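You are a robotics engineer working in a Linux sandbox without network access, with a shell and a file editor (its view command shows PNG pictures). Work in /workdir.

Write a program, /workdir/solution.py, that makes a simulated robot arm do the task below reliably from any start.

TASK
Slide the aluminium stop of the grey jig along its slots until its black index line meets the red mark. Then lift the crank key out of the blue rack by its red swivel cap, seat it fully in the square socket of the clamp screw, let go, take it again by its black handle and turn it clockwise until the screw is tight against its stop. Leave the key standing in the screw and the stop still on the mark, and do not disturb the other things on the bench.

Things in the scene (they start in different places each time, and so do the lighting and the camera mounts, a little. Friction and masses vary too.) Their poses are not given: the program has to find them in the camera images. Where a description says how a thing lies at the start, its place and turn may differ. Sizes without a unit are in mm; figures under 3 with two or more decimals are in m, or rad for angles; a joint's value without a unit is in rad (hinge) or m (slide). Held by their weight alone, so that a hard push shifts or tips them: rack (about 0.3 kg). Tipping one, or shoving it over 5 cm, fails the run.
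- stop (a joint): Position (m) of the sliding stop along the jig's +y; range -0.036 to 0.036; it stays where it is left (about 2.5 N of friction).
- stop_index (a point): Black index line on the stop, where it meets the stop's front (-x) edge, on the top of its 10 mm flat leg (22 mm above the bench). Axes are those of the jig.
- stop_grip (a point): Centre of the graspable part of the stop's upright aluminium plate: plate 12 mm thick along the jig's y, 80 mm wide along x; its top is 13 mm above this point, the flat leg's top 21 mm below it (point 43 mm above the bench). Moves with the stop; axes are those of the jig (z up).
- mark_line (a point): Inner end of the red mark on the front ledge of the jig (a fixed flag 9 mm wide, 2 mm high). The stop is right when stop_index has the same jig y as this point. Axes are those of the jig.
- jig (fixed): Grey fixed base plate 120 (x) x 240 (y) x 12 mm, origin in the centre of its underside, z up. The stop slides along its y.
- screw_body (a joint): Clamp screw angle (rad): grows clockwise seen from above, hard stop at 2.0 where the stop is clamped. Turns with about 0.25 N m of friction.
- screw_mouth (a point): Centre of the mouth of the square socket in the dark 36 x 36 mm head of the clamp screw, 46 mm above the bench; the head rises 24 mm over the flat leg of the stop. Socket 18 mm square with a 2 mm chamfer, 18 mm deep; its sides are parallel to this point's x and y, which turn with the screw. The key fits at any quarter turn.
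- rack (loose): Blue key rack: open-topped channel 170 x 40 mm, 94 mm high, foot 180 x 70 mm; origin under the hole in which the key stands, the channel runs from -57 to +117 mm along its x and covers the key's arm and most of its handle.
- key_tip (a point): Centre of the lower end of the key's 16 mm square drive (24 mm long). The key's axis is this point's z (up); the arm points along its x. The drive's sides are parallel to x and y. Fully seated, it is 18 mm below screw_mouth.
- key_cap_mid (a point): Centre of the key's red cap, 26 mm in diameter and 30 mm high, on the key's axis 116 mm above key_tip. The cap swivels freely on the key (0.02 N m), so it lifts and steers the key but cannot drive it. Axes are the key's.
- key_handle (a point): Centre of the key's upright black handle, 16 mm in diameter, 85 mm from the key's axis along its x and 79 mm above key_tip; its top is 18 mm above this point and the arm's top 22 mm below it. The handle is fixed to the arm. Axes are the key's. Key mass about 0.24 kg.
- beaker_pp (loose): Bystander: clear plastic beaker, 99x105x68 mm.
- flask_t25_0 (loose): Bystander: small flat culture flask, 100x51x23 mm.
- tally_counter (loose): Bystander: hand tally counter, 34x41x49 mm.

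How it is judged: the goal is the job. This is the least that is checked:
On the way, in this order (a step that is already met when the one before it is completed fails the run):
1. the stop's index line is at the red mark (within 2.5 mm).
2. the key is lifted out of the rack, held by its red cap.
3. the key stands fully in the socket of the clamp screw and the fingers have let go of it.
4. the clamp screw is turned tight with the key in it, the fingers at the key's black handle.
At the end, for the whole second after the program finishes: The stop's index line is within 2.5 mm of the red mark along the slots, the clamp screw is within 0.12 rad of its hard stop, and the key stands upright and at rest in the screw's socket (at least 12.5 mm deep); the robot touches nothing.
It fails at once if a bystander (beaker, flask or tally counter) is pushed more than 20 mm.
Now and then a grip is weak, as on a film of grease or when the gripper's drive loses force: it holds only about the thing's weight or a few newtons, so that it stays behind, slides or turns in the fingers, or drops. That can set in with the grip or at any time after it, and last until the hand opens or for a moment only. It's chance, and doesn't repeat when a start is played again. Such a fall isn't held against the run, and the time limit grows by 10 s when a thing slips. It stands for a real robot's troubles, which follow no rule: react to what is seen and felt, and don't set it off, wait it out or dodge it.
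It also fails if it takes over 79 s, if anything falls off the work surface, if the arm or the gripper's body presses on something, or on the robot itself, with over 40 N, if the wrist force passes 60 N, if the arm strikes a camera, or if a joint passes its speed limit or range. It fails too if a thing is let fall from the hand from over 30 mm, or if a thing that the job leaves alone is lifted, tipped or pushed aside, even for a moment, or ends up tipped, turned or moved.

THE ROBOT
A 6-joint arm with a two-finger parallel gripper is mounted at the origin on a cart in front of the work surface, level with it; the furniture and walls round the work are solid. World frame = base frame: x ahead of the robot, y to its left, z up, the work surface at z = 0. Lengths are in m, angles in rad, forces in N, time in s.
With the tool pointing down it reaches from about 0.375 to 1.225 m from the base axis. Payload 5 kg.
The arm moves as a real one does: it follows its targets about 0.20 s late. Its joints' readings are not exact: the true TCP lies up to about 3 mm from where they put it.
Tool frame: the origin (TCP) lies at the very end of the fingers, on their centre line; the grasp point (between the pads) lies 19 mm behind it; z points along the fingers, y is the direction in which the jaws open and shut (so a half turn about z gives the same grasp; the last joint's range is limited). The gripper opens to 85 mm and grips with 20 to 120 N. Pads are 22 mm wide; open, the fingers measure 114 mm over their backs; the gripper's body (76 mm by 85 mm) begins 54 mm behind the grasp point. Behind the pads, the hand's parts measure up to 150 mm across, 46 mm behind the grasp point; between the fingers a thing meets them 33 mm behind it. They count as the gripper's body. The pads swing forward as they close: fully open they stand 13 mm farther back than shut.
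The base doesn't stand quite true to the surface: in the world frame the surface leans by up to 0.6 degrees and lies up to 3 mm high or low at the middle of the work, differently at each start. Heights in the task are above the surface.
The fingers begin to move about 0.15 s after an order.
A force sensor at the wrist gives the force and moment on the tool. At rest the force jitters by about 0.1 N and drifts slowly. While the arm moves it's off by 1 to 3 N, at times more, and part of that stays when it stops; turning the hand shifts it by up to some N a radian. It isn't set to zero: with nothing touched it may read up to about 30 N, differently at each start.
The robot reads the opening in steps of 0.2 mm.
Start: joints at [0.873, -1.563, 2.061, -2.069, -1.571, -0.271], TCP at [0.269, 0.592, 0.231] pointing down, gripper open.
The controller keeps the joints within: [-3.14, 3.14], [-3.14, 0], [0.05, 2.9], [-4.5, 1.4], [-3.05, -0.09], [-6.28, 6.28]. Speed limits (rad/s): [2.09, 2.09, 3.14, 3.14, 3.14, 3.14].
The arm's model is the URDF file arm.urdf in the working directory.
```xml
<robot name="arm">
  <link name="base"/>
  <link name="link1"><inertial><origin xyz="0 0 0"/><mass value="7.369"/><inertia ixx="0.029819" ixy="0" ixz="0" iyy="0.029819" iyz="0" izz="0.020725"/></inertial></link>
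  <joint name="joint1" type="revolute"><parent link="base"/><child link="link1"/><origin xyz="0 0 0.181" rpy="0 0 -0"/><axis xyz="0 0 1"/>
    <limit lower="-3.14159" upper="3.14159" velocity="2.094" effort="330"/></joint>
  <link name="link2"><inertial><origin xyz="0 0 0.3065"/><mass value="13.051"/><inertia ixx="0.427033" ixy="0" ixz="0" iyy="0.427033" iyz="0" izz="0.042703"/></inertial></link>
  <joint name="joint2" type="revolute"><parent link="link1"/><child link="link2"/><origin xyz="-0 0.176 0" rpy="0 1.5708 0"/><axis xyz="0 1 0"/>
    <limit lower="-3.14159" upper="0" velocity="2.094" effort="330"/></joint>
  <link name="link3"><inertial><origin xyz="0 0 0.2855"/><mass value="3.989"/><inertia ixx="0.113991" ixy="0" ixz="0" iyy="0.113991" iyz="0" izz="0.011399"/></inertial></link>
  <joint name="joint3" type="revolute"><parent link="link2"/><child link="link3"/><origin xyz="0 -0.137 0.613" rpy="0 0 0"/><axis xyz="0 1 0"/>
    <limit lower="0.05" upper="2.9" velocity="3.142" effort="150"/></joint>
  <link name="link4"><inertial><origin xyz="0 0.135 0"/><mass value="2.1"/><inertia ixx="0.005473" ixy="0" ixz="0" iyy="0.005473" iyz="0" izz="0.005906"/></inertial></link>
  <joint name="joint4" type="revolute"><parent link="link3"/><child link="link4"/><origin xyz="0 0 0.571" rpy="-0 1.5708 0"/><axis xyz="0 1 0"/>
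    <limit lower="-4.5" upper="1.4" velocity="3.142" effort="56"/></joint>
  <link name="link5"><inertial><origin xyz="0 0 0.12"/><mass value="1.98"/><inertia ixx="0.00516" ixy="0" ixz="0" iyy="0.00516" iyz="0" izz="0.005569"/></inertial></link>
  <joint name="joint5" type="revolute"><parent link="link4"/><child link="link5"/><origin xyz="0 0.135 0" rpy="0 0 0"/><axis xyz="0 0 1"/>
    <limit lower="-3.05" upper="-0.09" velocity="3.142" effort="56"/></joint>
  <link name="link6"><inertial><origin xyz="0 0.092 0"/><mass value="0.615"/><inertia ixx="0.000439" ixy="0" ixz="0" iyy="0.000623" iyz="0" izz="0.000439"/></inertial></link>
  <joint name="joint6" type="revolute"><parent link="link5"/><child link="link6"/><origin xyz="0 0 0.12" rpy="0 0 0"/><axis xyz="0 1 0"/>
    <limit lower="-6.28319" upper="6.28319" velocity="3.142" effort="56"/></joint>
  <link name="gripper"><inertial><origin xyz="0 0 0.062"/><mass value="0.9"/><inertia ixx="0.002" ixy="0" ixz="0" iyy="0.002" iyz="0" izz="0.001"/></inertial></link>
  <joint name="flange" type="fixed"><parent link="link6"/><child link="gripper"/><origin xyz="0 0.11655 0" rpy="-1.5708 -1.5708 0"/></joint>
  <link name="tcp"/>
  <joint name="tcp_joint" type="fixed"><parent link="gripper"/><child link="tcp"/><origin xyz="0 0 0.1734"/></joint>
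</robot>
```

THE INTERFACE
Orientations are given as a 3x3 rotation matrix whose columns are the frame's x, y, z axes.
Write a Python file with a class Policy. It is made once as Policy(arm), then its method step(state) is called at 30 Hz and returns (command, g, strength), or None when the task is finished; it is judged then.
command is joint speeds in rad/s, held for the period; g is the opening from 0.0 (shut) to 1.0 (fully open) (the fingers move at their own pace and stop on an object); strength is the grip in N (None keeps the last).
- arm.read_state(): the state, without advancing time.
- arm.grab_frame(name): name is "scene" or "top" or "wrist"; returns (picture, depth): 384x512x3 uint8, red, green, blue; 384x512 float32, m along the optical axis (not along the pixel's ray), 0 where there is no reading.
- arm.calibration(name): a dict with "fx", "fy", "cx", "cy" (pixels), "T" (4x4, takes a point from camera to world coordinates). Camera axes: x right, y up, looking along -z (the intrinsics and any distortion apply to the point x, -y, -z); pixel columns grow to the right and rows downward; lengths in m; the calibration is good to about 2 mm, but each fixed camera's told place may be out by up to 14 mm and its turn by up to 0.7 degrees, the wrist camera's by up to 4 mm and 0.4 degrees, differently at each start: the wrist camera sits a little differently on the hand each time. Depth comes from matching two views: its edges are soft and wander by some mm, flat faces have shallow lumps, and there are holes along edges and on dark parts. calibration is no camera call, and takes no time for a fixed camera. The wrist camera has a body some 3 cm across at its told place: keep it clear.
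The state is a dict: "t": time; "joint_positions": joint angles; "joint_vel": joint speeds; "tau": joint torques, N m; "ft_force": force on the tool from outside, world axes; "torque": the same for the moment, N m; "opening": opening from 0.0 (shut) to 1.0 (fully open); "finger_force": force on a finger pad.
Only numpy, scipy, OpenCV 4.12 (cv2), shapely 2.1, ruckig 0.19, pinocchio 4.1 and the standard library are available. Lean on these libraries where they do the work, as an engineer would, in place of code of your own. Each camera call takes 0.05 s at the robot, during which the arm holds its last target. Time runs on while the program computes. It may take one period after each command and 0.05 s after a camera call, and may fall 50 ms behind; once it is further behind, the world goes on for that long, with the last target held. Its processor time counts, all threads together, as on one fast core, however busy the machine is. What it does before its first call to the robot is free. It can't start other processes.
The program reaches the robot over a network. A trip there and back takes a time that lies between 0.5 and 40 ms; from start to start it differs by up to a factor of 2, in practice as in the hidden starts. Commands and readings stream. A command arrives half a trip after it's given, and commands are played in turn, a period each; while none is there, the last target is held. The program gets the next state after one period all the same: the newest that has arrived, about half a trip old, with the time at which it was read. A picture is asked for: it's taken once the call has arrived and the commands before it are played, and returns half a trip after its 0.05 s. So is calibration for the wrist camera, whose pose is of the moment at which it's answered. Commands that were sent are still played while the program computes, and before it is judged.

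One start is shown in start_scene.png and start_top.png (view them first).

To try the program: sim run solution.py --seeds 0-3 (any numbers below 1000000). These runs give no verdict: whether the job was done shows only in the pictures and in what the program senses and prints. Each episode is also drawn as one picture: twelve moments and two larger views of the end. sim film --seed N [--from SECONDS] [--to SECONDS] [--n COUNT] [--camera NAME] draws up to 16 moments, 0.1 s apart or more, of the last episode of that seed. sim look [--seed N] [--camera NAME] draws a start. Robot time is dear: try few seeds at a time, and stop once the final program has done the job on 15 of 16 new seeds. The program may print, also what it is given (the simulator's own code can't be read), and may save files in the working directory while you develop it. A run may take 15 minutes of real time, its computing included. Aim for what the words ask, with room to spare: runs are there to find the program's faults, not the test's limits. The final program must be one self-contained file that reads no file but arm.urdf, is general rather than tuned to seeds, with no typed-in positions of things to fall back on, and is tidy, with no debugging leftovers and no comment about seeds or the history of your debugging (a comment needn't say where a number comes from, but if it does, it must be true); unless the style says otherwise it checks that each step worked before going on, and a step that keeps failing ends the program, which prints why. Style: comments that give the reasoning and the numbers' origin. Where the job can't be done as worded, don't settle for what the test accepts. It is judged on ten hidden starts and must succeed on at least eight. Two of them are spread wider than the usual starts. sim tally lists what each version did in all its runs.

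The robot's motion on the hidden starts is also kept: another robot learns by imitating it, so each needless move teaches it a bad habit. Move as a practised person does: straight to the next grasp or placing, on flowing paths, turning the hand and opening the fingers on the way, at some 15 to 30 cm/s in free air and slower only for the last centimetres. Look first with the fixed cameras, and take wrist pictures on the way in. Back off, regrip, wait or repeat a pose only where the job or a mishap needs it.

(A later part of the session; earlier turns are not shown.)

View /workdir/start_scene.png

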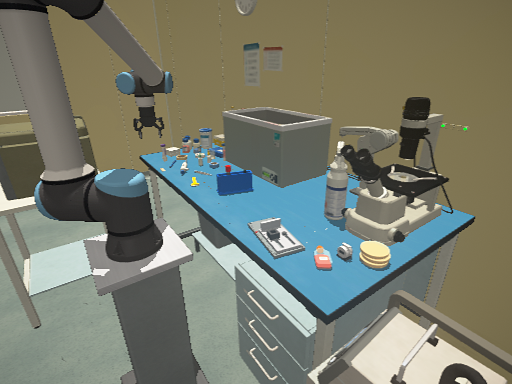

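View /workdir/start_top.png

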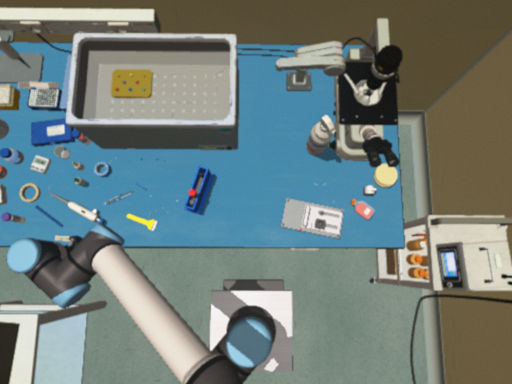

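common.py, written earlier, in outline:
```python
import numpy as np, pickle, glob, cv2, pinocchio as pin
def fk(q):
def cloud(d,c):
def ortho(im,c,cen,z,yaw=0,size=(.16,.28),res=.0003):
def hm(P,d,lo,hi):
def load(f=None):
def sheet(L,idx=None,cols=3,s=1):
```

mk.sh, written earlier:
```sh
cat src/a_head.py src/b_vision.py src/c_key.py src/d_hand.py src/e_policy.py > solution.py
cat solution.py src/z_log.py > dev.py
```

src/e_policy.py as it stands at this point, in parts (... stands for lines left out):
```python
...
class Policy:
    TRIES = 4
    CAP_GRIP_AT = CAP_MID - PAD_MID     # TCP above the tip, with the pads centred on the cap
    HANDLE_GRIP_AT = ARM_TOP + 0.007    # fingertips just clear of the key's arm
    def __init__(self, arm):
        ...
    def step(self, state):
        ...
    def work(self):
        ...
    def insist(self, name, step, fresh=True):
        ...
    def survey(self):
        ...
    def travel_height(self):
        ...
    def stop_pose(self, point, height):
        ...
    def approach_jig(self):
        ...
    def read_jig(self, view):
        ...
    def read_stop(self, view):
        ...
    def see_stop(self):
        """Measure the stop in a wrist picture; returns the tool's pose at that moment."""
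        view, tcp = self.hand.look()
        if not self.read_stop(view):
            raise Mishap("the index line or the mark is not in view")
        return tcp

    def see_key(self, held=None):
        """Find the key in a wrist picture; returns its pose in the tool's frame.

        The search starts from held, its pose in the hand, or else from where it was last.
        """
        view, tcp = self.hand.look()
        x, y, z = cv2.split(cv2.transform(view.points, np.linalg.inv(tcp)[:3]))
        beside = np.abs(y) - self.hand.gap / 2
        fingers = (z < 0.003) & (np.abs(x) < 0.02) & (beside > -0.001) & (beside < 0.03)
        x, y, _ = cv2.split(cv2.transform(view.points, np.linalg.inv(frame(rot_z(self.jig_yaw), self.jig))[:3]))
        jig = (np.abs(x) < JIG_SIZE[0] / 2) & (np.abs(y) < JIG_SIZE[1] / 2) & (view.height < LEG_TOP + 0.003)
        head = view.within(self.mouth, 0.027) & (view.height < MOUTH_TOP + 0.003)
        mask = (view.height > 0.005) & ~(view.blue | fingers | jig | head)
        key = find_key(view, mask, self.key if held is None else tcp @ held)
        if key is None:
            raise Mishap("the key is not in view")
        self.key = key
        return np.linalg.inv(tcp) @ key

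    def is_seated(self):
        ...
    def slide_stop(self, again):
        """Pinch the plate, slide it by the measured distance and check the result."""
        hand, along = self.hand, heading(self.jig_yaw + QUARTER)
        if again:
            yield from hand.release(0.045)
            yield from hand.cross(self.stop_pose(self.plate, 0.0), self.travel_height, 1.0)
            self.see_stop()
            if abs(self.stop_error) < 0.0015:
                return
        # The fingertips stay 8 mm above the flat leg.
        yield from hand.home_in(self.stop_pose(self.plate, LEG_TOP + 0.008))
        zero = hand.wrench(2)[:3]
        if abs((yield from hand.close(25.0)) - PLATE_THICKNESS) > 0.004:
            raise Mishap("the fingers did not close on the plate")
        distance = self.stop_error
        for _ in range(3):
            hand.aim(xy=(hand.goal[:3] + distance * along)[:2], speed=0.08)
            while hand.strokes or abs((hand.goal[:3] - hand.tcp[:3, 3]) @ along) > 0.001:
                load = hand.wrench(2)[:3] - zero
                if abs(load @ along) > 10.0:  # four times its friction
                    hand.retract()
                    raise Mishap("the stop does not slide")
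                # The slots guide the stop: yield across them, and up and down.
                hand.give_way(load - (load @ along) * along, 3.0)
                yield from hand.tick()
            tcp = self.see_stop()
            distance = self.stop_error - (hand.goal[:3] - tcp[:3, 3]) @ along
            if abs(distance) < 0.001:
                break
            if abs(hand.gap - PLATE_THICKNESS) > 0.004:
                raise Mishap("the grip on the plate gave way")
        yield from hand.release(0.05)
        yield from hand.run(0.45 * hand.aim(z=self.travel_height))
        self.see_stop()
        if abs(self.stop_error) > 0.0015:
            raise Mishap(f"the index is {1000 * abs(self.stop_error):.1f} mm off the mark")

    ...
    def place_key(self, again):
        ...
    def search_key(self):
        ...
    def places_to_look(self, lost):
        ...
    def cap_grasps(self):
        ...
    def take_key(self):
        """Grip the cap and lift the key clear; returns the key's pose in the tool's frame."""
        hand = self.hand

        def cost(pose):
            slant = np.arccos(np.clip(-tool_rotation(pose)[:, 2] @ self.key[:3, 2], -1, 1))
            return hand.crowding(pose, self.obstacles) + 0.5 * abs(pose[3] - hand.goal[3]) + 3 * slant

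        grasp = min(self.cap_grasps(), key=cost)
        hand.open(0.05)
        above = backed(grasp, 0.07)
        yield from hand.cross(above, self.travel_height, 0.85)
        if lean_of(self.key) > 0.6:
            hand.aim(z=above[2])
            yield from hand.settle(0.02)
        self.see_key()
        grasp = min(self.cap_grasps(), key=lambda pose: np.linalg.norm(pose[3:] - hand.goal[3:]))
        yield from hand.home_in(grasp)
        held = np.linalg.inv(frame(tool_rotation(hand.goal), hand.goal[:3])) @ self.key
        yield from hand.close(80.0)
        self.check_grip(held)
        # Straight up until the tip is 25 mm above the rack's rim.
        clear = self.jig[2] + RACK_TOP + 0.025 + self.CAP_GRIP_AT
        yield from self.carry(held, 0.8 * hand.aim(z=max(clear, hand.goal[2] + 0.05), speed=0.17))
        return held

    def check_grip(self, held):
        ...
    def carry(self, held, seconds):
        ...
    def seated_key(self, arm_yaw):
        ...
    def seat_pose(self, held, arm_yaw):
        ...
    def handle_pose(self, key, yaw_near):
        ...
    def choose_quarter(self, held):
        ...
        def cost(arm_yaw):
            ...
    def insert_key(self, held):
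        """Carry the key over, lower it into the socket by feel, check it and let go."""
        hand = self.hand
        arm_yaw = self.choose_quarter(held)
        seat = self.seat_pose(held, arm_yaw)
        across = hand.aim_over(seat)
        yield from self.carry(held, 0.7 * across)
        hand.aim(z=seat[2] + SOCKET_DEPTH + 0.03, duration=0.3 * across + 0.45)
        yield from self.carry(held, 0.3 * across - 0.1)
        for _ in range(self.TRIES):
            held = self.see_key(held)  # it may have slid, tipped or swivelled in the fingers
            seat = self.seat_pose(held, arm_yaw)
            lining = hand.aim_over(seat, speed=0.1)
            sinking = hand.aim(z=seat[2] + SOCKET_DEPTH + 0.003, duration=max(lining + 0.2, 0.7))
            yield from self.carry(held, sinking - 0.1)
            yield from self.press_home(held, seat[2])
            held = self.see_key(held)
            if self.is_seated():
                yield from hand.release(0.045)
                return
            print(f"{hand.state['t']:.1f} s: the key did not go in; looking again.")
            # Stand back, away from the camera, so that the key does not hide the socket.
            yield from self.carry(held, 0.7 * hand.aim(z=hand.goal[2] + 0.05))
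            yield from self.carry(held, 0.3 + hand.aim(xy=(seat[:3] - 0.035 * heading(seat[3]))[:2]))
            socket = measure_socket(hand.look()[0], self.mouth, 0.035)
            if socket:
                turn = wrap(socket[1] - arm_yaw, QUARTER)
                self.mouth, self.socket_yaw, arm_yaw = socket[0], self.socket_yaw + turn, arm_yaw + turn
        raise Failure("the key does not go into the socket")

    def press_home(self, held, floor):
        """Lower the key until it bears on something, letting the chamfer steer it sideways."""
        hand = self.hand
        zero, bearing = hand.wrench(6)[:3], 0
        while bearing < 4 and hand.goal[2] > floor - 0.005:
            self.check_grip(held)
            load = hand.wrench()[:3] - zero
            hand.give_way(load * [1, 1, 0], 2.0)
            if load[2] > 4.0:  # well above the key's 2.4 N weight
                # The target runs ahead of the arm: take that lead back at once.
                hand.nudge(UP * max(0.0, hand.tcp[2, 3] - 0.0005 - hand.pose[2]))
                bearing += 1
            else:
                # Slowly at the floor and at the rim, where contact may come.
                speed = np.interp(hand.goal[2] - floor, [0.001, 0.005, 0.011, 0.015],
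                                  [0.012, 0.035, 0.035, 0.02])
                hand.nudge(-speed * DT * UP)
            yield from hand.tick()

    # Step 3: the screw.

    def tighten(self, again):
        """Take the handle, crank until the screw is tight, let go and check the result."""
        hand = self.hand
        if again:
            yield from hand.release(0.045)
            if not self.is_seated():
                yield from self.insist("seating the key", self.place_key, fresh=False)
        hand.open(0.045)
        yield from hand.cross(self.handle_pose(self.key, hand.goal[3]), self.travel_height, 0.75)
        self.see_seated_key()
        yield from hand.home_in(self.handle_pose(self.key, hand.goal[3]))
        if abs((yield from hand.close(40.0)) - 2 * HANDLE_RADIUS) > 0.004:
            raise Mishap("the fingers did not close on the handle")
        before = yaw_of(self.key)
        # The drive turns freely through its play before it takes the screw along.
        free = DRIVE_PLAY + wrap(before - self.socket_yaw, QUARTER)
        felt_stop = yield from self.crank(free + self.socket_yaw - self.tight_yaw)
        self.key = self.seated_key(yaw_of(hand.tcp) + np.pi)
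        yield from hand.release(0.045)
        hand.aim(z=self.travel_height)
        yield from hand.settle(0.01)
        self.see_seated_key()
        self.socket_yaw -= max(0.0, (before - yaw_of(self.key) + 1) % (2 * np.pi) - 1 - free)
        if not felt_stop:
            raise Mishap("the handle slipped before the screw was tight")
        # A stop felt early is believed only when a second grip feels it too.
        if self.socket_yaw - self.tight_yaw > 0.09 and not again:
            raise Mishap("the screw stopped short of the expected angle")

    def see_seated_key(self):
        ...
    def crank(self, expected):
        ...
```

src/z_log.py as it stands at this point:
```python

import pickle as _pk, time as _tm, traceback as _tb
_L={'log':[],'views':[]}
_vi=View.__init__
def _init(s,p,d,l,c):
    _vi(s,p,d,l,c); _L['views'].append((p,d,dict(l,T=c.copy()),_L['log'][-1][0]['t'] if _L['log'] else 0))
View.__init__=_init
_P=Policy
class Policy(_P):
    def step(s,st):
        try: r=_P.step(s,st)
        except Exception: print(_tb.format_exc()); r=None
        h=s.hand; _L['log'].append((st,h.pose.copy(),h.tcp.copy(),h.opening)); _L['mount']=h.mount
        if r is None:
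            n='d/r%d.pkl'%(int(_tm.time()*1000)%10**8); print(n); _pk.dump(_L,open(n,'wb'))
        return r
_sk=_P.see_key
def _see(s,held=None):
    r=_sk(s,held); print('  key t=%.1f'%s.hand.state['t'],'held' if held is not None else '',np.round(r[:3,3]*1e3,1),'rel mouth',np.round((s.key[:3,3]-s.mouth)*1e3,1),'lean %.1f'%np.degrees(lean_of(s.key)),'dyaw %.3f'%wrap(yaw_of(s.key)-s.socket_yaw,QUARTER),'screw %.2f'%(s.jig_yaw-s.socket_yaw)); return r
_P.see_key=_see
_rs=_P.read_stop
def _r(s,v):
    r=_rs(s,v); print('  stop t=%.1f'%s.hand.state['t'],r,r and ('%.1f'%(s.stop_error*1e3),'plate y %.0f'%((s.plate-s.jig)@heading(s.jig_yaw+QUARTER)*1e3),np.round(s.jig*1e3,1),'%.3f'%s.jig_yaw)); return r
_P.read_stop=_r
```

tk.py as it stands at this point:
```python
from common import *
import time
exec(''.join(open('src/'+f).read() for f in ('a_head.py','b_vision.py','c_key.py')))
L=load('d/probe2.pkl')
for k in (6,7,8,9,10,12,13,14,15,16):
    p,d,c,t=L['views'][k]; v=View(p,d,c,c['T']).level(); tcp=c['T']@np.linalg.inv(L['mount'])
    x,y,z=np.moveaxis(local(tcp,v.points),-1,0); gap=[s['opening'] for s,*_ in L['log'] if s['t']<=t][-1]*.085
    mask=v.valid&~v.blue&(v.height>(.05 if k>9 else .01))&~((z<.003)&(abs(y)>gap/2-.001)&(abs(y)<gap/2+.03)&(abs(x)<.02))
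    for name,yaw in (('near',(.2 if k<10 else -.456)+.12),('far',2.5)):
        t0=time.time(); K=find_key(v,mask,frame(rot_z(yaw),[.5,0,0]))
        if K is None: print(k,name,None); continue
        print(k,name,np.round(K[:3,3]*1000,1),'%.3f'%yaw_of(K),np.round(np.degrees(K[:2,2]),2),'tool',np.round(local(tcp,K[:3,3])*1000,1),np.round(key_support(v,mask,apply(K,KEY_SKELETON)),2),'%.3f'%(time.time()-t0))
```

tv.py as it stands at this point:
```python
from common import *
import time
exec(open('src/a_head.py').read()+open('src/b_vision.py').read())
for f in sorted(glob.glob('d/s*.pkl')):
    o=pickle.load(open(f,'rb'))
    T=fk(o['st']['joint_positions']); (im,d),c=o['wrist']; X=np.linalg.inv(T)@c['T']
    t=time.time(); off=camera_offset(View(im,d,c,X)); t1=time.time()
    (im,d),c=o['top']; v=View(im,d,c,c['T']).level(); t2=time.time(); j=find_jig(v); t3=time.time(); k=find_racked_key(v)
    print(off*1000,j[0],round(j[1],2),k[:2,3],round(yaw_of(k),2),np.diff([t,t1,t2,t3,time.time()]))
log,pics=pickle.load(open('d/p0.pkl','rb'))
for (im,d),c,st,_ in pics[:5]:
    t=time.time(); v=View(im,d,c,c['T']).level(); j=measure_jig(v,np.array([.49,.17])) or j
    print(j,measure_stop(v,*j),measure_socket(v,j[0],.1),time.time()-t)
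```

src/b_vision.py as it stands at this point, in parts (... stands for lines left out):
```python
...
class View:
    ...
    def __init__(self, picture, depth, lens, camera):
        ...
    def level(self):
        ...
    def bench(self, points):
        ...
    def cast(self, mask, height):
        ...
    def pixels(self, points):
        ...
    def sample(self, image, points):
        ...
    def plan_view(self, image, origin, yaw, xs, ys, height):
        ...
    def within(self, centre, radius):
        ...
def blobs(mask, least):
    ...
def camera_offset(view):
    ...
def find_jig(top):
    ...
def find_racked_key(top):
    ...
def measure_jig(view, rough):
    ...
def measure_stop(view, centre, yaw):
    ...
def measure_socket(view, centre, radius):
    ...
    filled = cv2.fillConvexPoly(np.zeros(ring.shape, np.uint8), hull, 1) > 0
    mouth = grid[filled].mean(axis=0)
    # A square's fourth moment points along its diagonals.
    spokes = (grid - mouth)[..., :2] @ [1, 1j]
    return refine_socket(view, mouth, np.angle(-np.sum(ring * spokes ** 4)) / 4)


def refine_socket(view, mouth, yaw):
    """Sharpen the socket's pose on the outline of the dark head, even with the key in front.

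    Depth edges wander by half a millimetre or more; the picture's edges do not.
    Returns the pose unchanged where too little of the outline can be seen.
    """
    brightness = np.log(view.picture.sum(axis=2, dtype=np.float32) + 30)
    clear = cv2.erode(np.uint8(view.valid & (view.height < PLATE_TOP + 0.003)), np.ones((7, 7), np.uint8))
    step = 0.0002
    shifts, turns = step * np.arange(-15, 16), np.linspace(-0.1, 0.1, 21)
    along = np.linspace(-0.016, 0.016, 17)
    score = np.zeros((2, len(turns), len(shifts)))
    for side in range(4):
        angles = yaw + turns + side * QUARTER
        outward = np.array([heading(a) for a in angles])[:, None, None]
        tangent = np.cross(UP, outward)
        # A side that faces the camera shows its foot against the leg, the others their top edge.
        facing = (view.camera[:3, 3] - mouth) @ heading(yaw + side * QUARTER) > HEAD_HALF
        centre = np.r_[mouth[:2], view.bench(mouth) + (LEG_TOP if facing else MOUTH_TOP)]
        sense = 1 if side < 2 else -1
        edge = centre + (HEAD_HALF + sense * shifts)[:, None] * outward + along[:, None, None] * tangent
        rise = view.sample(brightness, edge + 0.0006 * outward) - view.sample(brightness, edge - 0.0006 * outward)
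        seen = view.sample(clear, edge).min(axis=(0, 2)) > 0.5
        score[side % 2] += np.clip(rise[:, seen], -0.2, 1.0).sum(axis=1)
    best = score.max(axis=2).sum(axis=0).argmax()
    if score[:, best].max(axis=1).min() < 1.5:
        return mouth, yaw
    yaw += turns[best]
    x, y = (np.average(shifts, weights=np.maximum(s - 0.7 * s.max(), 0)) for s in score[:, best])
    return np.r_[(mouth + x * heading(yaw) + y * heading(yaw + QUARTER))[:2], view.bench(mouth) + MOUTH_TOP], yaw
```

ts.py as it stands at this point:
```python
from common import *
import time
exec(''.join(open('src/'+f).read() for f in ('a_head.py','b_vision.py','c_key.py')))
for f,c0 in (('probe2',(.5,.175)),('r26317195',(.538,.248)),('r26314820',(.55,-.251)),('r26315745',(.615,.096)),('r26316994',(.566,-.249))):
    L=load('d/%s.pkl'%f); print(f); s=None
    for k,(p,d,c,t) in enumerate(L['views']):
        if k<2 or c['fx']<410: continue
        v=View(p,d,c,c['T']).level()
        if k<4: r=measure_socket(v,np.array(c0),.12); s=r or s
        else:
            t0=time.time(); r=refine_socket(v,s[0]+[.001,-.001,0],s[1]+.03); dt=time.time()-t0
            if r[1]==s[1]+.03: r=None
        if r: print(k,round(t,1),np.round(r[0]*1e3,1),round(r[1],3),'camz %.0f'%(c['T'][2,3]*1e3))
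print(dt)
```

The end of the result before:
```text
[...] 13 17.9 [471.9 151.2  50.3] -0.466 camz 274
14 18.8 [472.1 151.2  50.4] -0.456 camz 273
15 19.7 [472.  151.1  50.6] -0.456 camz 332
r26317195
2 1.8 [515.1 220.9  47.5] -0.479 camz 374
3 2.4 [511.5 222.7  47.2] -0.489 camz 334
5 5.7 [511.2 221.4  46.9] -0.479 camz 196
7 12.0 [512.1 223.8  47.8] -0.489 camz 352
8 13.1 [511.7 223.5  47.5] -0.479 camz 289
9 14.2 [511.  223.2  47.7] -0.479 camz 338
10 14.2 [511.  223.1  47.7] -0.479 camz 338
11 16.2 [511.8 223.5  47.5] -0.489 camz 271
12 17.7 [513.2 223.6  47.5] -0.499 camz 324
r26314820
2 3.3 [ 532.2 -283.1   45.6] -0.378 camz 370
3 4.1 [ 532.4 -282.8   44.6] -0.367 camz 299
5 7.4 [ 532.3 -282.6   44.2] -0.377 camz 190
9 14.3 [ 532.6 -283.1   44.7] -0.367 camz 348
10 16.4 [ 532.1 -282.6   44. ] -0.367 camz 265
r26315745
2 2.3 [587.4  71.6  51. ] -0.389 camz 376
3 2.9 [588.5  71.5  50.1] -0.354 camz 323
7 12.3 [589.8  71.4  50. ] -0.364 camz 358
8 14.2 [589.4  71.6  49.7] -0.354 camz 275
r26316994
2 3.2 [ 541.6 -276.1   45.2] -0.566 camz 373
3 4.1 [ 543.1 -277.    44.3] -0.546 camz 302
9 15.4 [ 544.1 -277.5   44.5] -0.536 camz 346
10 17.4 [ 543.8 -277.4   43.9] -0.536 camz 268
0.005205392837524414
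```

```bash
cd /workdir; python3 - <<'E'
s=open('src/e_policy.py').read()
s=s.replace('''    def see_key(self, held=None):''','''    def see_key(self, held=None, with_socket=False):''')
s=s.replace('''        self.key = key
        return np.linalg''','''        self.key = key
        if with_socket:  # both from one picture, so that the camera's errors cancel
            self.mouth, self.socket_yaw = refine_socket(view, self.mouth, self.socket_yaw)
        return np.linalg''')
s=s.replace('''        hand.aim(z=seat[2] + SOCKET_DEPTH + 0.03, duration=0.3 * across + 0.45)
        yield from self.carry(held, 0.3 * across - 0.1)''','''        hand.aim(z=seat[2] + SOCKET_DEPTH + 0.025, duration=0.3 * across + 0.55)
        yield from self.carry(held, 0.3 * across + 0.1)''')
s=s.replace('''            held = self.see_key(held)  # it may have slid, tipped or swivelled in the fingers
''','''            held = self.see_key(held, with_socket=True)  # it may have slid, tipped or swivelled
            arm_yaw += wrap(self.socket_yaw - arm_yaw, QUARTER)
''')
s=s.replace('''        yield from hand.cross(above, self.travel_height, 0.85)
''','''        yield from hand.cross(above, self.travel_height, 0.85)
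        while np.linalg.norm(hand.tcp[:2, 3] - above[:2]) > 0.02:  # from farther off the rack hides the key
            yield from hand.tick()
''')
s=s.replace('''        distance = self.stop_error
        for''','''        # Measured: the fingers give by 0.6 mm under the stop's friction.
        distance = self.stop_error + np.copysign(0.0006, self.stop_error)
        for''')
open('src/e_policy.py','w').write(s)
s=open('src/z_log.py').read()
s=s.replace("def _see(s,held=None):\n    r=_sk(s,held)","def _see(s,held=None,**k):\n    r=_sk(s,held,**k)")
open('src/z_log.py','w').write(s)
E
sh mk.sh; cat dev.py - > exp.py <<'E'
def _press(s,held,floor):
    h=s.hand; yield from h.settle(.0002)
    ex=heading(h.goal[3]); ey=heading(h.goal[3]+QUARTER); c=h.goal[:3].copy()
    h.aim(z=floor+.008,duration=1.); yield from h.settle(.0002)
    out=[]
    for e in (ex,-ex,ey,-ey):
        yield from h.run(.2); z=h.wrench(5)[:3]; rec=[]
        for i in range(60):
            h.nudge(e*.002*DT); yield from h.tick()
            f=-(h.wrench(2)[:3]-z)@e
            if f>1.2: break
        out.append((h.tcp[:3,3]-c)@e*1e3)
        h.aim(xy=c[:2],duration=.3); yield from h.settle(.0002)
    print('walls',np.round(out,2),'centre x %.2f y %.2f'%((out[0]-out[1])/2,(out[2]-out[3])/2))
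    c=c+ex*(out[0]-out[1])/2e3+ey*(out[2]-out[3])/2e3
    for off in (.0016,.0024):
        h.aim(z=floor+.021); yield from h.settle(); h.aim(xy=(c+off*ey)[:2]); yield from h.settle(.0002); yield from h.run(.2); z=h.wrench(5)[:3]
        for i in range(60):
            h.nudge(-UP*.005*DT); yield from h.tick(); f=h.wrench()[:3]-z
            if f[2]>6: break
        print('off',off,'depth %.1f'%((floor+.018-h.tcp[2,3])*1e3),'f',np.round([f@ex,f@ey,f[2]],1))
    raise Failure('experiment over')
_P.press_home=_press
E
sim run exp.py --seeds 6-8 | grep -v stop
```

```text
seed 6: ran (29.51 s, 0.08 s of it while the program computed)
  peaks (forces smoothed over 0.04 s; joint_speed as a share of its limit): {'wrist_N': 11.65, 'joint_speed': 0.68}
  printed:
      key t=7.8  [ 18.2   1.5 171.5] rel mouth [ -50.9 -158.6  -38.6] lean 0.6 dyaw 0.467 screw 0.51
      key t=12.1 held [-1.3  0.1 97.8] rel mouth [ 0.5 -1.2 49.8] lean 0.7 dyaw 0.008 screw 0.52
    walls [2.87 0.73 1.03 1.78] centre x 1.07 y -0.38
    off 0.0016 depth 0.3 f [0.5 0.2 6.1]
    off 0.0024 depth 0.2 f [0.4 0.3 7.1]
    Stopped: experiment over.
    d/r26432758.pkl
seed 7: ran (31.17 s, 0.07 s of it while the program computed)
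  peaks (forces smoothed over 0.04 s; joint_speed as a share of its limit): {'wrist_N': 11.04, 'joint_speed': 0.57}
  printed:
      key t=9.2  [ 18.7   3.1 169.9] rel mouth [-99.7 426.7 -36.5] lean 0.8 dyaw -0.760 screw 0.40
      key t=13.5 held [-0.5  0.1 97.6] rel mouth [ 0.9  1.9 51. ] lean 0.7 dyaw 0.009 screw 0.39
    walls [2.66 1.1  0.98 1.88] centre x 0.78 y -0.45
    off 0.0016 depth -0.3 f [-0.7 -0.1  7.2]
    off 0.0024 depth -0.4 f [-0.8 -0.2  6.9]
    Stopped: experiment over.
    d/r26432931.pkl
seed 8: ran (30.07 s, 0.07 s of it while the program computed)
  peaks (forces smoothed over 0.04 s; joint_speed as a share of its limit): {'wrist_N': 38.74, 'joint_speed': 0.68}
  printed:
      key t=8.0  [ 23.4   0.8 170.5] rel mouth [ -96.8 -206.2  -37.5] lean 1.7 dyaw 0.055 screw 0.31
      key t=11.9 held [-3.1 -0.1 97.9] rel mouth [ 0.3 -2.5 55.2] lean 1.3 dyaw 0.081 screw 0.38
    walls [2.91 0.7  1.41 1.26] centre x 1.10 y 0.07
    off 0.0016 depth 0.1 f [ 0.6 -0.2  7.3]
    off 0.0024 depth -0.1 f [ 0.7 -0.3  7.2]
    Stopped: experiment over.
    d/r26434486.pkl
seed 6 drawn, picture: /workdir/pics/film_21_6.png
seed 7 drawn, picture: /workdir/pics/film_21_7.png
seed 8 drawn, picture: /workdir/pics/film_21_8.png
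3 run
```

```bash
cd /workdir; cat > tb.py <<'E'
from common import *
exec(''.join(open('src/'+f).read() for f in ('a_head.py','b_vision.py','c_key.py')))
ims=[]
for f in ('r26432758','r26432931','r26434486'):
    L=load('d/%s.pkl'%f); V=[View(p,d,c,c['T']).level() for p,d,c,t in L['views'][2:]]
    cen=V[1].points[V[1].valid&(abs(V[1].height-.022)<.002)].mean(0)
    s=measure_socket(V[1],cen,.12)
    for v in (V[1],V[-1]):
        m,y=refine_socket(v,*s); b=np.log(v.picture.sum(2)+30.); out=[]
        for side in range(4):
            o=heading(y+side*QUARTER); t=np.cross(UP,o); dcam=(v.camera[:3,3]-m)@o
            sh=np.arange(-.003,.003,.0001); c=m-(.024*UP if dcam>.018 else 0)
            e=c+(.018+sh)[None,:,None]*o+np.linspace(-.014,.014,15)[:,None,None]*t
            r=np.median(v.sample(b,e+.0005*o)-v.sample(b,e-.0005*o),0); out.append('cam%4.0f: %.2f (%.2f)'%(dcam*1e3,1e3*np.average(sh,weights=np.maximum(r-.6*r.max(),1e-9)),r.max()))
        print(out)
        ims.append(ortho((255*(v.picture[...,::-1]/255)**.6).astype('u1'),dict(v.lens,T=v.camera),m,m[2],y,(.07,.07),.00015))
    v=V[-1]; tcp=v.camera@np.linalg.inv(L['mount']); P=local(tcp,v.points[v.valid&~v.blue])*1e3
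    for z0,z1,y0,y1 in ((-28,-10,-3,3),(8,30,-2,2),(60,72,-2,2),(76,90,-4,4),(42,50,20,60),(42,50,-60,-20)):
        q=P[(P[:,2]>z0)&(P[:,2]<z1)&(P[:,1]>y0)&(P[:,1]<y1)&(abs(P[:,0]-9)<9)]
        if len(q): print('  z',z0,z1,len(q),np.round(np.percentile(q[:,0],[25,50,75]),1))
cv2.imwrite('m.png',np.vstack([np.hstack(ims[::2]),np.hstack(ims[1::2])]))
F=np.array([s['ft_force'] for s,*_ in L['log']]); k=np.linalg.norm(F-F[0],axis=1).argmax(); t=L['log'][k][0]['t']; trace(L,t-.8,t+.6,2)
E
python3 tb.py
```

View /workdir/m.png

```text
['cam -86: -1.10 (0.38)', 'cam  40: -0.19 (0.66)', 'cam  86: -0.46 (0.62)', 'cam -40: -0.71 (0.33)']
['cam -73: -2.52 (0.10)', 'cam   9: -0.12 (0.36)', 'cam  73: 0.01 (0.56)', 'cam  -9: -0.56 (0.27)']
  z -28 -10 458 [12.7 13.1 13.6]
  z 8 30 186 [8.4 8.6 8.8]
  z 60 72 43 [7.  7.2 7.3]
  z 76 90 91 [6.1 6.4 6.8]
  z 42 50 89 [7.  8.  8.3]
  z 42 50 361 [9.1 9.3 9.5]
['cam -81: -0.04 (0.41)', 'cam  59: -0.29 (0.46)', 'cam  81: -1.44 (0.74)', 'cam -59: -0.21 (0.46)']
['cam  73: -0.00 (0.51)', 'cam -11: -0.55 (0.31)', 'cam -73: -2.87 (0.02)', 'cam  11: 0.01 (0.33)']
  z -28 -10 444 [13.4 13.7 14.2]
  z 8 30 170 [9.1 9.3 9.4]
  z 60 72 56 [7.3 7.5 7.6]
  z 76 90 94 [7.2 7.4 7.5]
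  z 42 50 322 [9.3 9.6 9.8]
  z 42 50 66 [8.4 8.9 9.1]
['cam -77: -0.89 (0.43)', 'cam  61: -0.67 (0.60)', 'cam  77: -0.62 (0.60)', 'cam -61: -0.51 (0.47)']
['cam -77: -0.70 (0.09)', 'cam   5: -0.20 (0.45)', 'cam  77: -0.12 (0.69)', 'cam  -5: -0.57 (0.39)']
  z -28 -10 440 [12.1 12.5 13. ]
  z 8 30 166 [6.8 7.1 7.5]
  z 60 72 51 [5.3 5.5 5.6]
  z 76 90 82 [4.5 4.7 5.1]
  z 42 50 68 [6.3 6.7 7.1]
  z 42 50 392 [7.4 7.6 7.9]
13.30 [622.6  70.  146.8] [ 0.2 -0.   0.2] 2.934 [2.6 1.2 1.2] [-0.06 -0.11  0.04] 24.0 78
13.37 [622.6  70.  146.8] [ 0.2 -0.   0.2] 2.934 [2.4 1.2 1.3] [-0.06 -0.11  0.04] 24.0 78
13.43 [622.6  70.  146.7] [ 0.2 -0.   0.1] 2.934 [2.6 1.1 1.3] [-0.06 -0.11  0.04] 24.0 78
13.50 [622.6  70.  146.7] [ 0.2 -0.  -0.2] 2.934 [2.5 1.2 1.2] [-0.08 -0.11  0.05] 24.0 78
13.57 [622.7  70.  146.7] [ 0.2 -0.  -0.8] 2.934 [2.5 1.1 1.2] [-0.06 -0.12  0.04] 24.0 78
13.63 [622.7  70.  146.5] [ 0.2 -0.  -1.7] 2.934 [2.6 1.1 1.4] [-0.06 -0.11  0.03] 24.0 78
13.70 [622.7  70.  146.1] [ 0.2 -0.  -2.6] 2.934 [2.5 1.2 1.3] [-0.07 -0.11  0.05] 24.0 78
13.77 [622.7  70.  145.5] [ 0.2 -0.  -3.4] 2.934 [2.4 1.4 1.5] [-0.06 -0.11  0.05] 24.0 78
13.83 [622.7  70.  144.6] [ 0.2 -0.  -4.1] 2.934 [2.7 1.2 1.4] [-0.06 -0.1   0.06] 24.0 78
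13.90 [622.9  70.  143.7] [-0.1  0.  -4.8] 2.934 [ 1.2  1.5 14. ] [0.01 0.41 0.04] 24.0 80
13.97 [623.6  69.9 143.2] [-0.8  0.1 -5.8] 2.934 [-0.9  1.4 26.9] [0.09 1.15 0.04] 24.0 81
14.03 [624.4  69.7 142.6] [-1.5  0.3 -6.5] 2.934 [-3.1  1.9 40.5] [0.2  1.89 0.04] 24.0 83
14.10 [624.6  69.7 141.5] [-1.7  0.3 -6.4] 2.934 [-0.5  2.5  0.4] [0.3  0.92 0.05] 24.0 82
14.17 [622.8  70.  138.1] [ 0.1 -0.  -3.7] 2.934 [0.9 1.4 0.8] [0.07 0.37 0.05] 24.0 82
14.23 [622.5  70.1 136.6] [ 0.3 -0.1 -2.5] 2.934 [1.7 1.2 1.3] [0.01 0.23 0.05] 24.0 82
14.30 [622.5  70.1 135.5] [ 0.3 -0.1 -1.5] 2.934 [1.7 1.3 1.6] [0.02 0.22 0.06] 24.0 82
14.37 [622.5  70.1 134.8] [ 0.3 -0.1 -0.8] 2.934 [1.7 1.5 1.3] [0.02 0.22 0.05] 24.0 82
14.43 [622.5  70.1 134.3] [ 0.3 -0.1 -0.3] 2.934 [1.8 1.1 1.3] [0.01 0.22 0.06] 24.0 82
14.50 [622.5  70.1 134. ] [ 0.3 -0.1 -0. ] 2.934 [1.8 1.3 1.4] [0.02 0.24 0.05] 24.0 82
14.57 [622.5  70.1 133.9] [ 0.3 -0.1  0.1] 2.934 [1.7 1.4 1.4] [0.02 0.23 0.05] 24.0 82
14.63 [622.5  70.1 133.8] [ 0.3 -0.1  0.2] 2.934 [1.8 1.3 1.4] [-0.    0.24  0.06] 24.0 82
```

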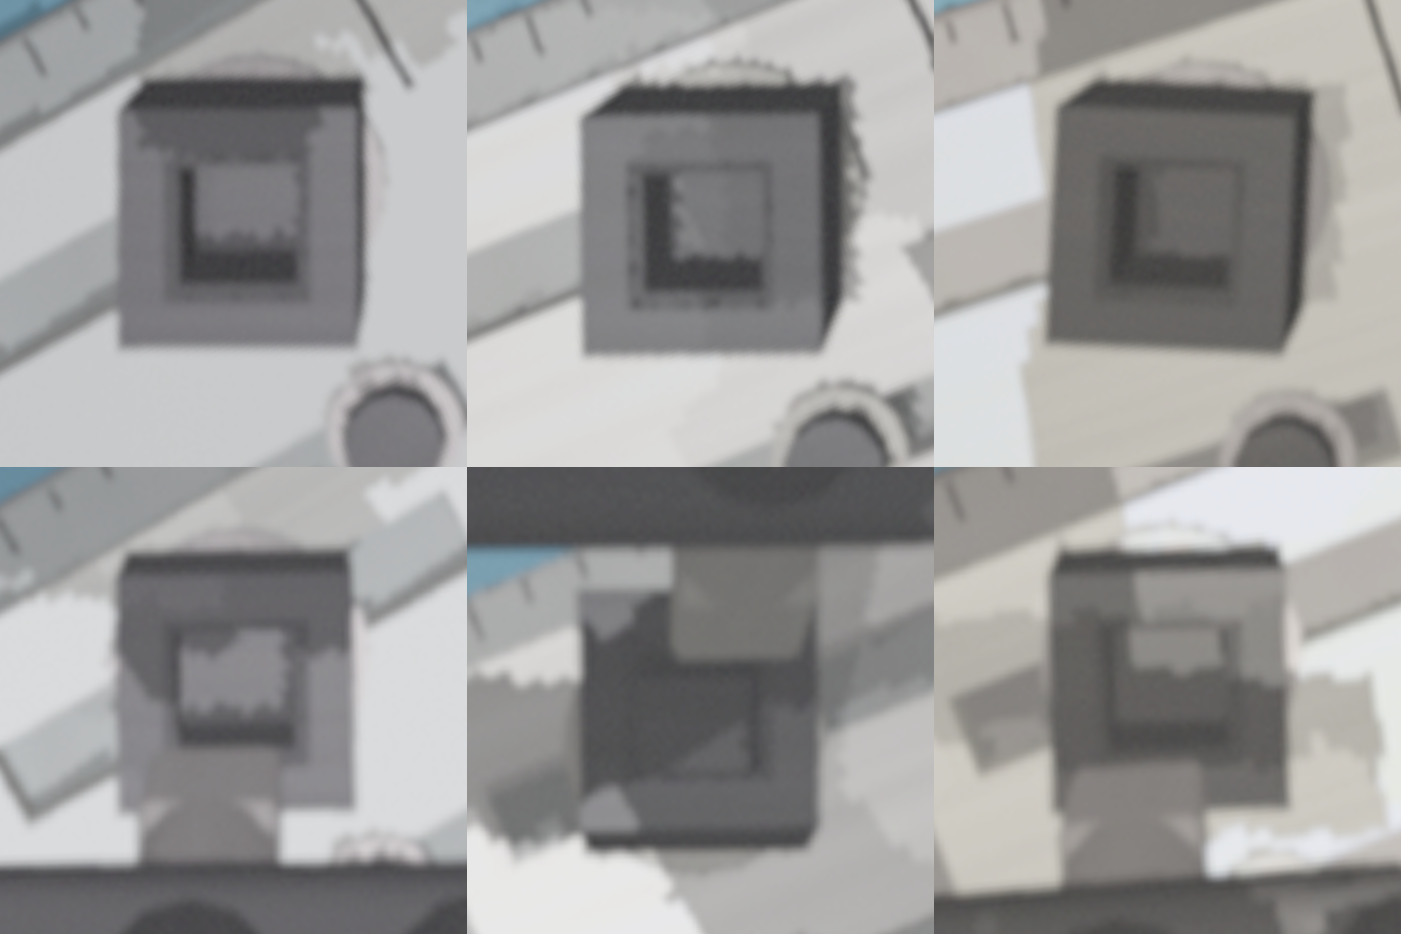

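```bash
cd /workdir; python3 - <<'E'
s=open('src/b_vision.py').read()
s=s[:s.index("def refine_socket")]+'''def refine_socket(view, mouth, yaw):
    """Sharpen the socket's pose on the outline of the dark head, even with the key in front.

    The drive has only 1 mm of play a side. Depth edges wander by more than
    that; the picture's edges do not. Where too little of the outline can be
    seen, the pose comes back unchanged.
    """
    brightness = view.picture.sum(axis=2, dtype=np.float32)
    clear = cv2.erode(np.uint8(view.valid & (view.height < PLATE_TOP + 0.003)), np.ones((7, 7), np.uint8))
    along = np.linspace(-0.016, 0.016, 21)
    mouth = np.r_[mouth[:2], view.bench(mouth) + MOUTH_TOP]
    for reach in (0.003, 0.0015, 0.0012):
        shifts = np.linspace(-reach, reach, 25)
        design, offsets = [], []
        for side in range(4):
            outward, tangent = heading(yaw + side * QUARTER), heading(yaw + (side + 1) * QUARTER)
            # A side that faces the camera shows its foot, on a 2 mm washer (measured);
            # the others show their top edge.
            facing = (view.camera[:3, 3] - mouth) @ outward > HEAD_HALF
            centre = mouth - facing * (MOUTH_TOP - LEG_TOP - 0.002) * UP
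            edge = centre + (HEAD_HALF + shifts)[:, None] * outward + along[:, None, None] * tangent
            outer, inner = (view.sample(brightness, edge + step * outward) for step in (0.0005, -0.0005))
            contrast = (outer - inner) / (outer + inner + 1)
            peak = contrast.argmax(axis=1)[:, None]
            # The edge's middle is where the brightness itself rises fastest.
            rise = (outer - inner) * (np.abs(shifts - shifts[peak]) < 0.0012)
            weight = np.maximum(rise - 0.6 * rise.max(axis=1, keepdims=True), 1e-6)
            good = (contrast.max(axis=1) > 0.06) & (view.sample(clear, edge).min(axis=1) > 0.5)
            offsets += list((weight @ shifts / weight.sum(axis=1))[good])
            design += [[*outward[:2], -at] for at in along[good]]
        design, offsets = np.reshape(design, (-1, 3)), np.array(offsets)
        if np.linalg.eigvalsh(design[:, :2].T @ design[:, :2])[0] < 8:  # edge points, each way
            break
        x, y, turn = least_squares(lambda change: design @ change - offsets, np.zeros(3), loss="cauchy",
                                   f_scale=reach / 6, x_scale=[0.001, 0.001, 0.1], gtol=None).x
        mouth, yaw = mouth + [x, y, 0.0], yaw + turn
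    return mouth, yaw


'''
open('src/b_vision.py','w').write(s)

s=open('src/e_policy.py').read()
a=s.index("    def press_home("); b=s.index("    # Step 3")
s=s[:a]+'''    def press_home(self, held, floor):
        """Lower the key until it bears on the socket's floor, or on a rim that it cannot leave."""
        hand = self.hand
        zero = hand.wrench(6)[:3]
        while hand.goal[2] > floor - 0.005:
            self.check_grip(held)
            load = hand.wrench()[:3] - zero
            if load[2] > 4.0:  # well above the key's 2.4 N weight
                # The target runs ahead of the arm: take that lead back at once.
                hand.nudge(UP * max(0.0, hand.tcp[2, 3] - 0.0003 - hand.pose[2]))
                on_rim = abs(hand.tcp[2, 3] - floor - SOCKET_DEPTH) < 0.004
                yield from self.carry(held, 0.1)
                if not (on_rim and (yield from self.feel_for_hole(held, zero))):
                    return
            else:
                hand.give_way(load * [1, 1, 0], 2.0)
                # Slowly at the floor and at the rim, where contact may come.
                speed = np.interp(hand.goal[2] - floor, [0.001, 0.005, 0.011, 0.015],
                                  [0.012, 0.035, 0.035, 0.018])
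                hand.nudge(-speed * DT * UP)
                yield from hand.tick()

    def feel_for_hole(self, held, zero):
        """Slide the tip over the rim in a spiral under 4 N; returns whether it dropped in.

        Measured: the chamfer does not draw in a drive that is 1.6 mm off. The
        spiral's 1.3 mm pitch is less than the hole's 2 mm of play.
        """
        hand = self.hand
        print(f"{hand.state['t']:.1f} s: the key is on the socket's rim; feeling for the hole.")
        rim, angle, offset = hand.tcp[2, 3], 0.0, np.zeros(3)
        while np.linalg.norm(offset) < 0.0035:
            self.check_grip(held)
            if hand.tcp[2, 3] < rim - 0.001:
                hand.retract()
                return True
            load = (hand.wrench(2)[:3] - zero)[2]
            if load > 1.5:  # once the load is gone the tip is over the hole: only sink
                angle += 0.006 * DT / max(np.linalg.norm(offset), 0.001)  # 6 mm/s along the spiral
            step = 0.0013 * angle / (2 * np.pi) * heading(angle) - offset
            offset += step
            hand.nudge(step + np.clip(0.0005 * (load - 4.0), -0.002, 0.002) * DT * UP)
            yield from hand.tick()
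        return False

'''+s[b:]
open('src/e_policy.py','w').write(s)
E
sed -i 's/if r\[1\]==s\[1\]+.03/if r[1]==s[1]+.03/' ts.py; sed -i "s/('probe2',(.5,.175)),/('probe2',(.5,.175)),('r26434486',(.64,.09)),/" ts.py; OMP_NUM_THREADS=1 python3 ts.py;  sh mk.sh; python3 - <<'E'
s=open('/workdir/exp.py').read(); s=s[s.index('def _press'):]
s=s[:s.index("    c=c+ex")]+"    raise Failure('experiment over')\n_P.press_home=_press\n"
open('/workdir/exp.py','w').write(open('/workdir/dev.py').read()+s)
E
sim run exp.py --seeds 8-10 | grep -v stop
```

```text
probe2
2 2.3 [472.7 151.6  50.8] -0.471 camz 300
10 12.8 [471.8 151.9  50.8] -0.474 camz 365
12 13.8 [472.1 152.   50.6] -0.474 camz 307
13 17.9 [472.  152.   50.3] -0.476 camz 274
14 18.8 [472.2 152.   50.4] -0.47 camz 273
15 19.7 [472.  151.8  50.6] -0.465 camz 332
r26434486
2 2.4 [621.9  69.3  46. ] -0.193 camz 372
3 3.0 [621.8  70.3  44.4] -0.177 camz 314
6 7.9 [621.8  68.   45.9] -0.192 camz 319
7 11.9 [623.1  69.9  46. ] -0.207 camz 341
r26317195
2 1.8 [515.7 221.   47.5] -0.477 camz 374
3 2.4 [511.  223.6  47.2] -0.49 camz 334
7 12.0 [511.7 223.3  47.8] -0.486 camz 352
8 13.1 [511.4 223.   47.5] -0.484 camz 289
9 14.2 [511.1 223.2  47.7] -0.478 camz 338
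10 14.2 [511.1 223.1  47.7] -0.479 camz 338
11 16.2 [511.5 222.9  47.5] -0.482 camz 271
r26314820
2 3.3 [ 531.2 -282.    45.6] -0.374 camz 370
3 4.1 [ 531.5 -281.9   44.6] -0.377 camz 299
5 7.4 [ 531.7 -281.4   44.2] -0.365 camz 190
9 14.3 [ 532.  -282.9   44.6] -0.368 camz 348
10 16.4 [ 531.6 -282.4   43.9] -0.368 camz 265
r26315745
2 2.3 [589.3  72.5  51. ] -0.348 camz 376
3 2.9 [588.6  72.4  50.1] -0.355 camz 323
7 12.3 [589.2  71.6  50. ] -0.368 camz 358
8 14.2 [588.8  71.7  49.7] -0.36 camz 275
r26316994
2 3.2 [ 541.9 -275.8   45.2] -0.546 camz 373
3 4.1 [ 542.5 -276.1   44.3] -0.543 camz 302
9 15.4 [ 543.5 -277.1   44.6] -0.531 camz 346
10 17.4 [ 543.1 -277.2   43.9] -0.544 camz 268
0.005397796630859375
seed 8: ran (25.33 s, 0.11 s of it while the program computed)
  peaks (forces smoothed over 0.04 s; joint_speed as a share of its limit): {'wrist_N': 6.86, 'joint_speed': 0.68}
  printed:
      key t=8.0  [ 23.3   0.4 170.7] rel mouth [ -95.6 -206.2  -37.6] lean 1.4 dyaw 0.111 screw 0.36
      key t=12.1 held [-3.3 -0.3 97.9] rel mouth [ 0.7 -2.4 53.2] lean 1.2 dyaw 0.005 screw 0.37
    walls [2.69 0.95 2.14 0.68] centre x 0.87 y 0.73
    Stopped: experiment over.
    d/r26531864.pkl
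seed 9: ran (25.96 s, 0.06 s of it while the program computed)
  peaks (forces smoothed over 0.04 s; joint_speed as a share of its limit): {'wrist_N': 9.1, 'joint_speed': 0.7}
  printed:
      key t=8.8  [ 22.6  10.5 174. ] rel mouth [ 16.9 326.6 -41.3] lean 1.0 dyaw 0.335 screw 0.17
      key t=12.7 held [-1.  -0.2 98. ] rel mouth [-1.1  2.4 57.3] lean 0.5 dyaw 0.012 screw 0.18
    walls [2.55 1.03 1.4  1.47] centre x 0.76 y -0.04
    Stopped: experiment over.
    d/r26533458.pkl
seed 10: ran (27.72 s, 0.19 s of it while the program computed)
  peaks (forces smoothed over 0.04 s; joint_speed as a share of its limit): {'wrist_N': 8.35, 'joint_speed': 0.7}
  printed:
    8.4 s, seating the key: the key is not in view.
      key t=9.2  [-11.4  -7.  206.1] rel mouth [ -65.2 -451.4  -39.7] lean 1.0 dyaw 0.549 screw 0.07
      key t=9.6  [ -7.7  -5.2 221.6] rel mouth [ -65.8 -450.8  -39.7] lean 1.4 dyaw 0.538 screw 0.07
      key t=14.4 held [-1.6  0.4 98.1] rel mouth [-0.  -5.1 49.8] lean 1.0 dyaw 0.030 screw 0.09
    walls [2.49 1.2  1.55 1.35] centre x 0.65 y 0.10
    Stopped: experiment over.
    d/r26534021.pkl
seed 8 drawn, picture: /workdir/pics/film_24_8.png
seed 9 drawn, picture: /workdir/pics/film_24_9.png
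seed 10 drawn, picture: /workdir/pics/film_24_10.png
3 run
```

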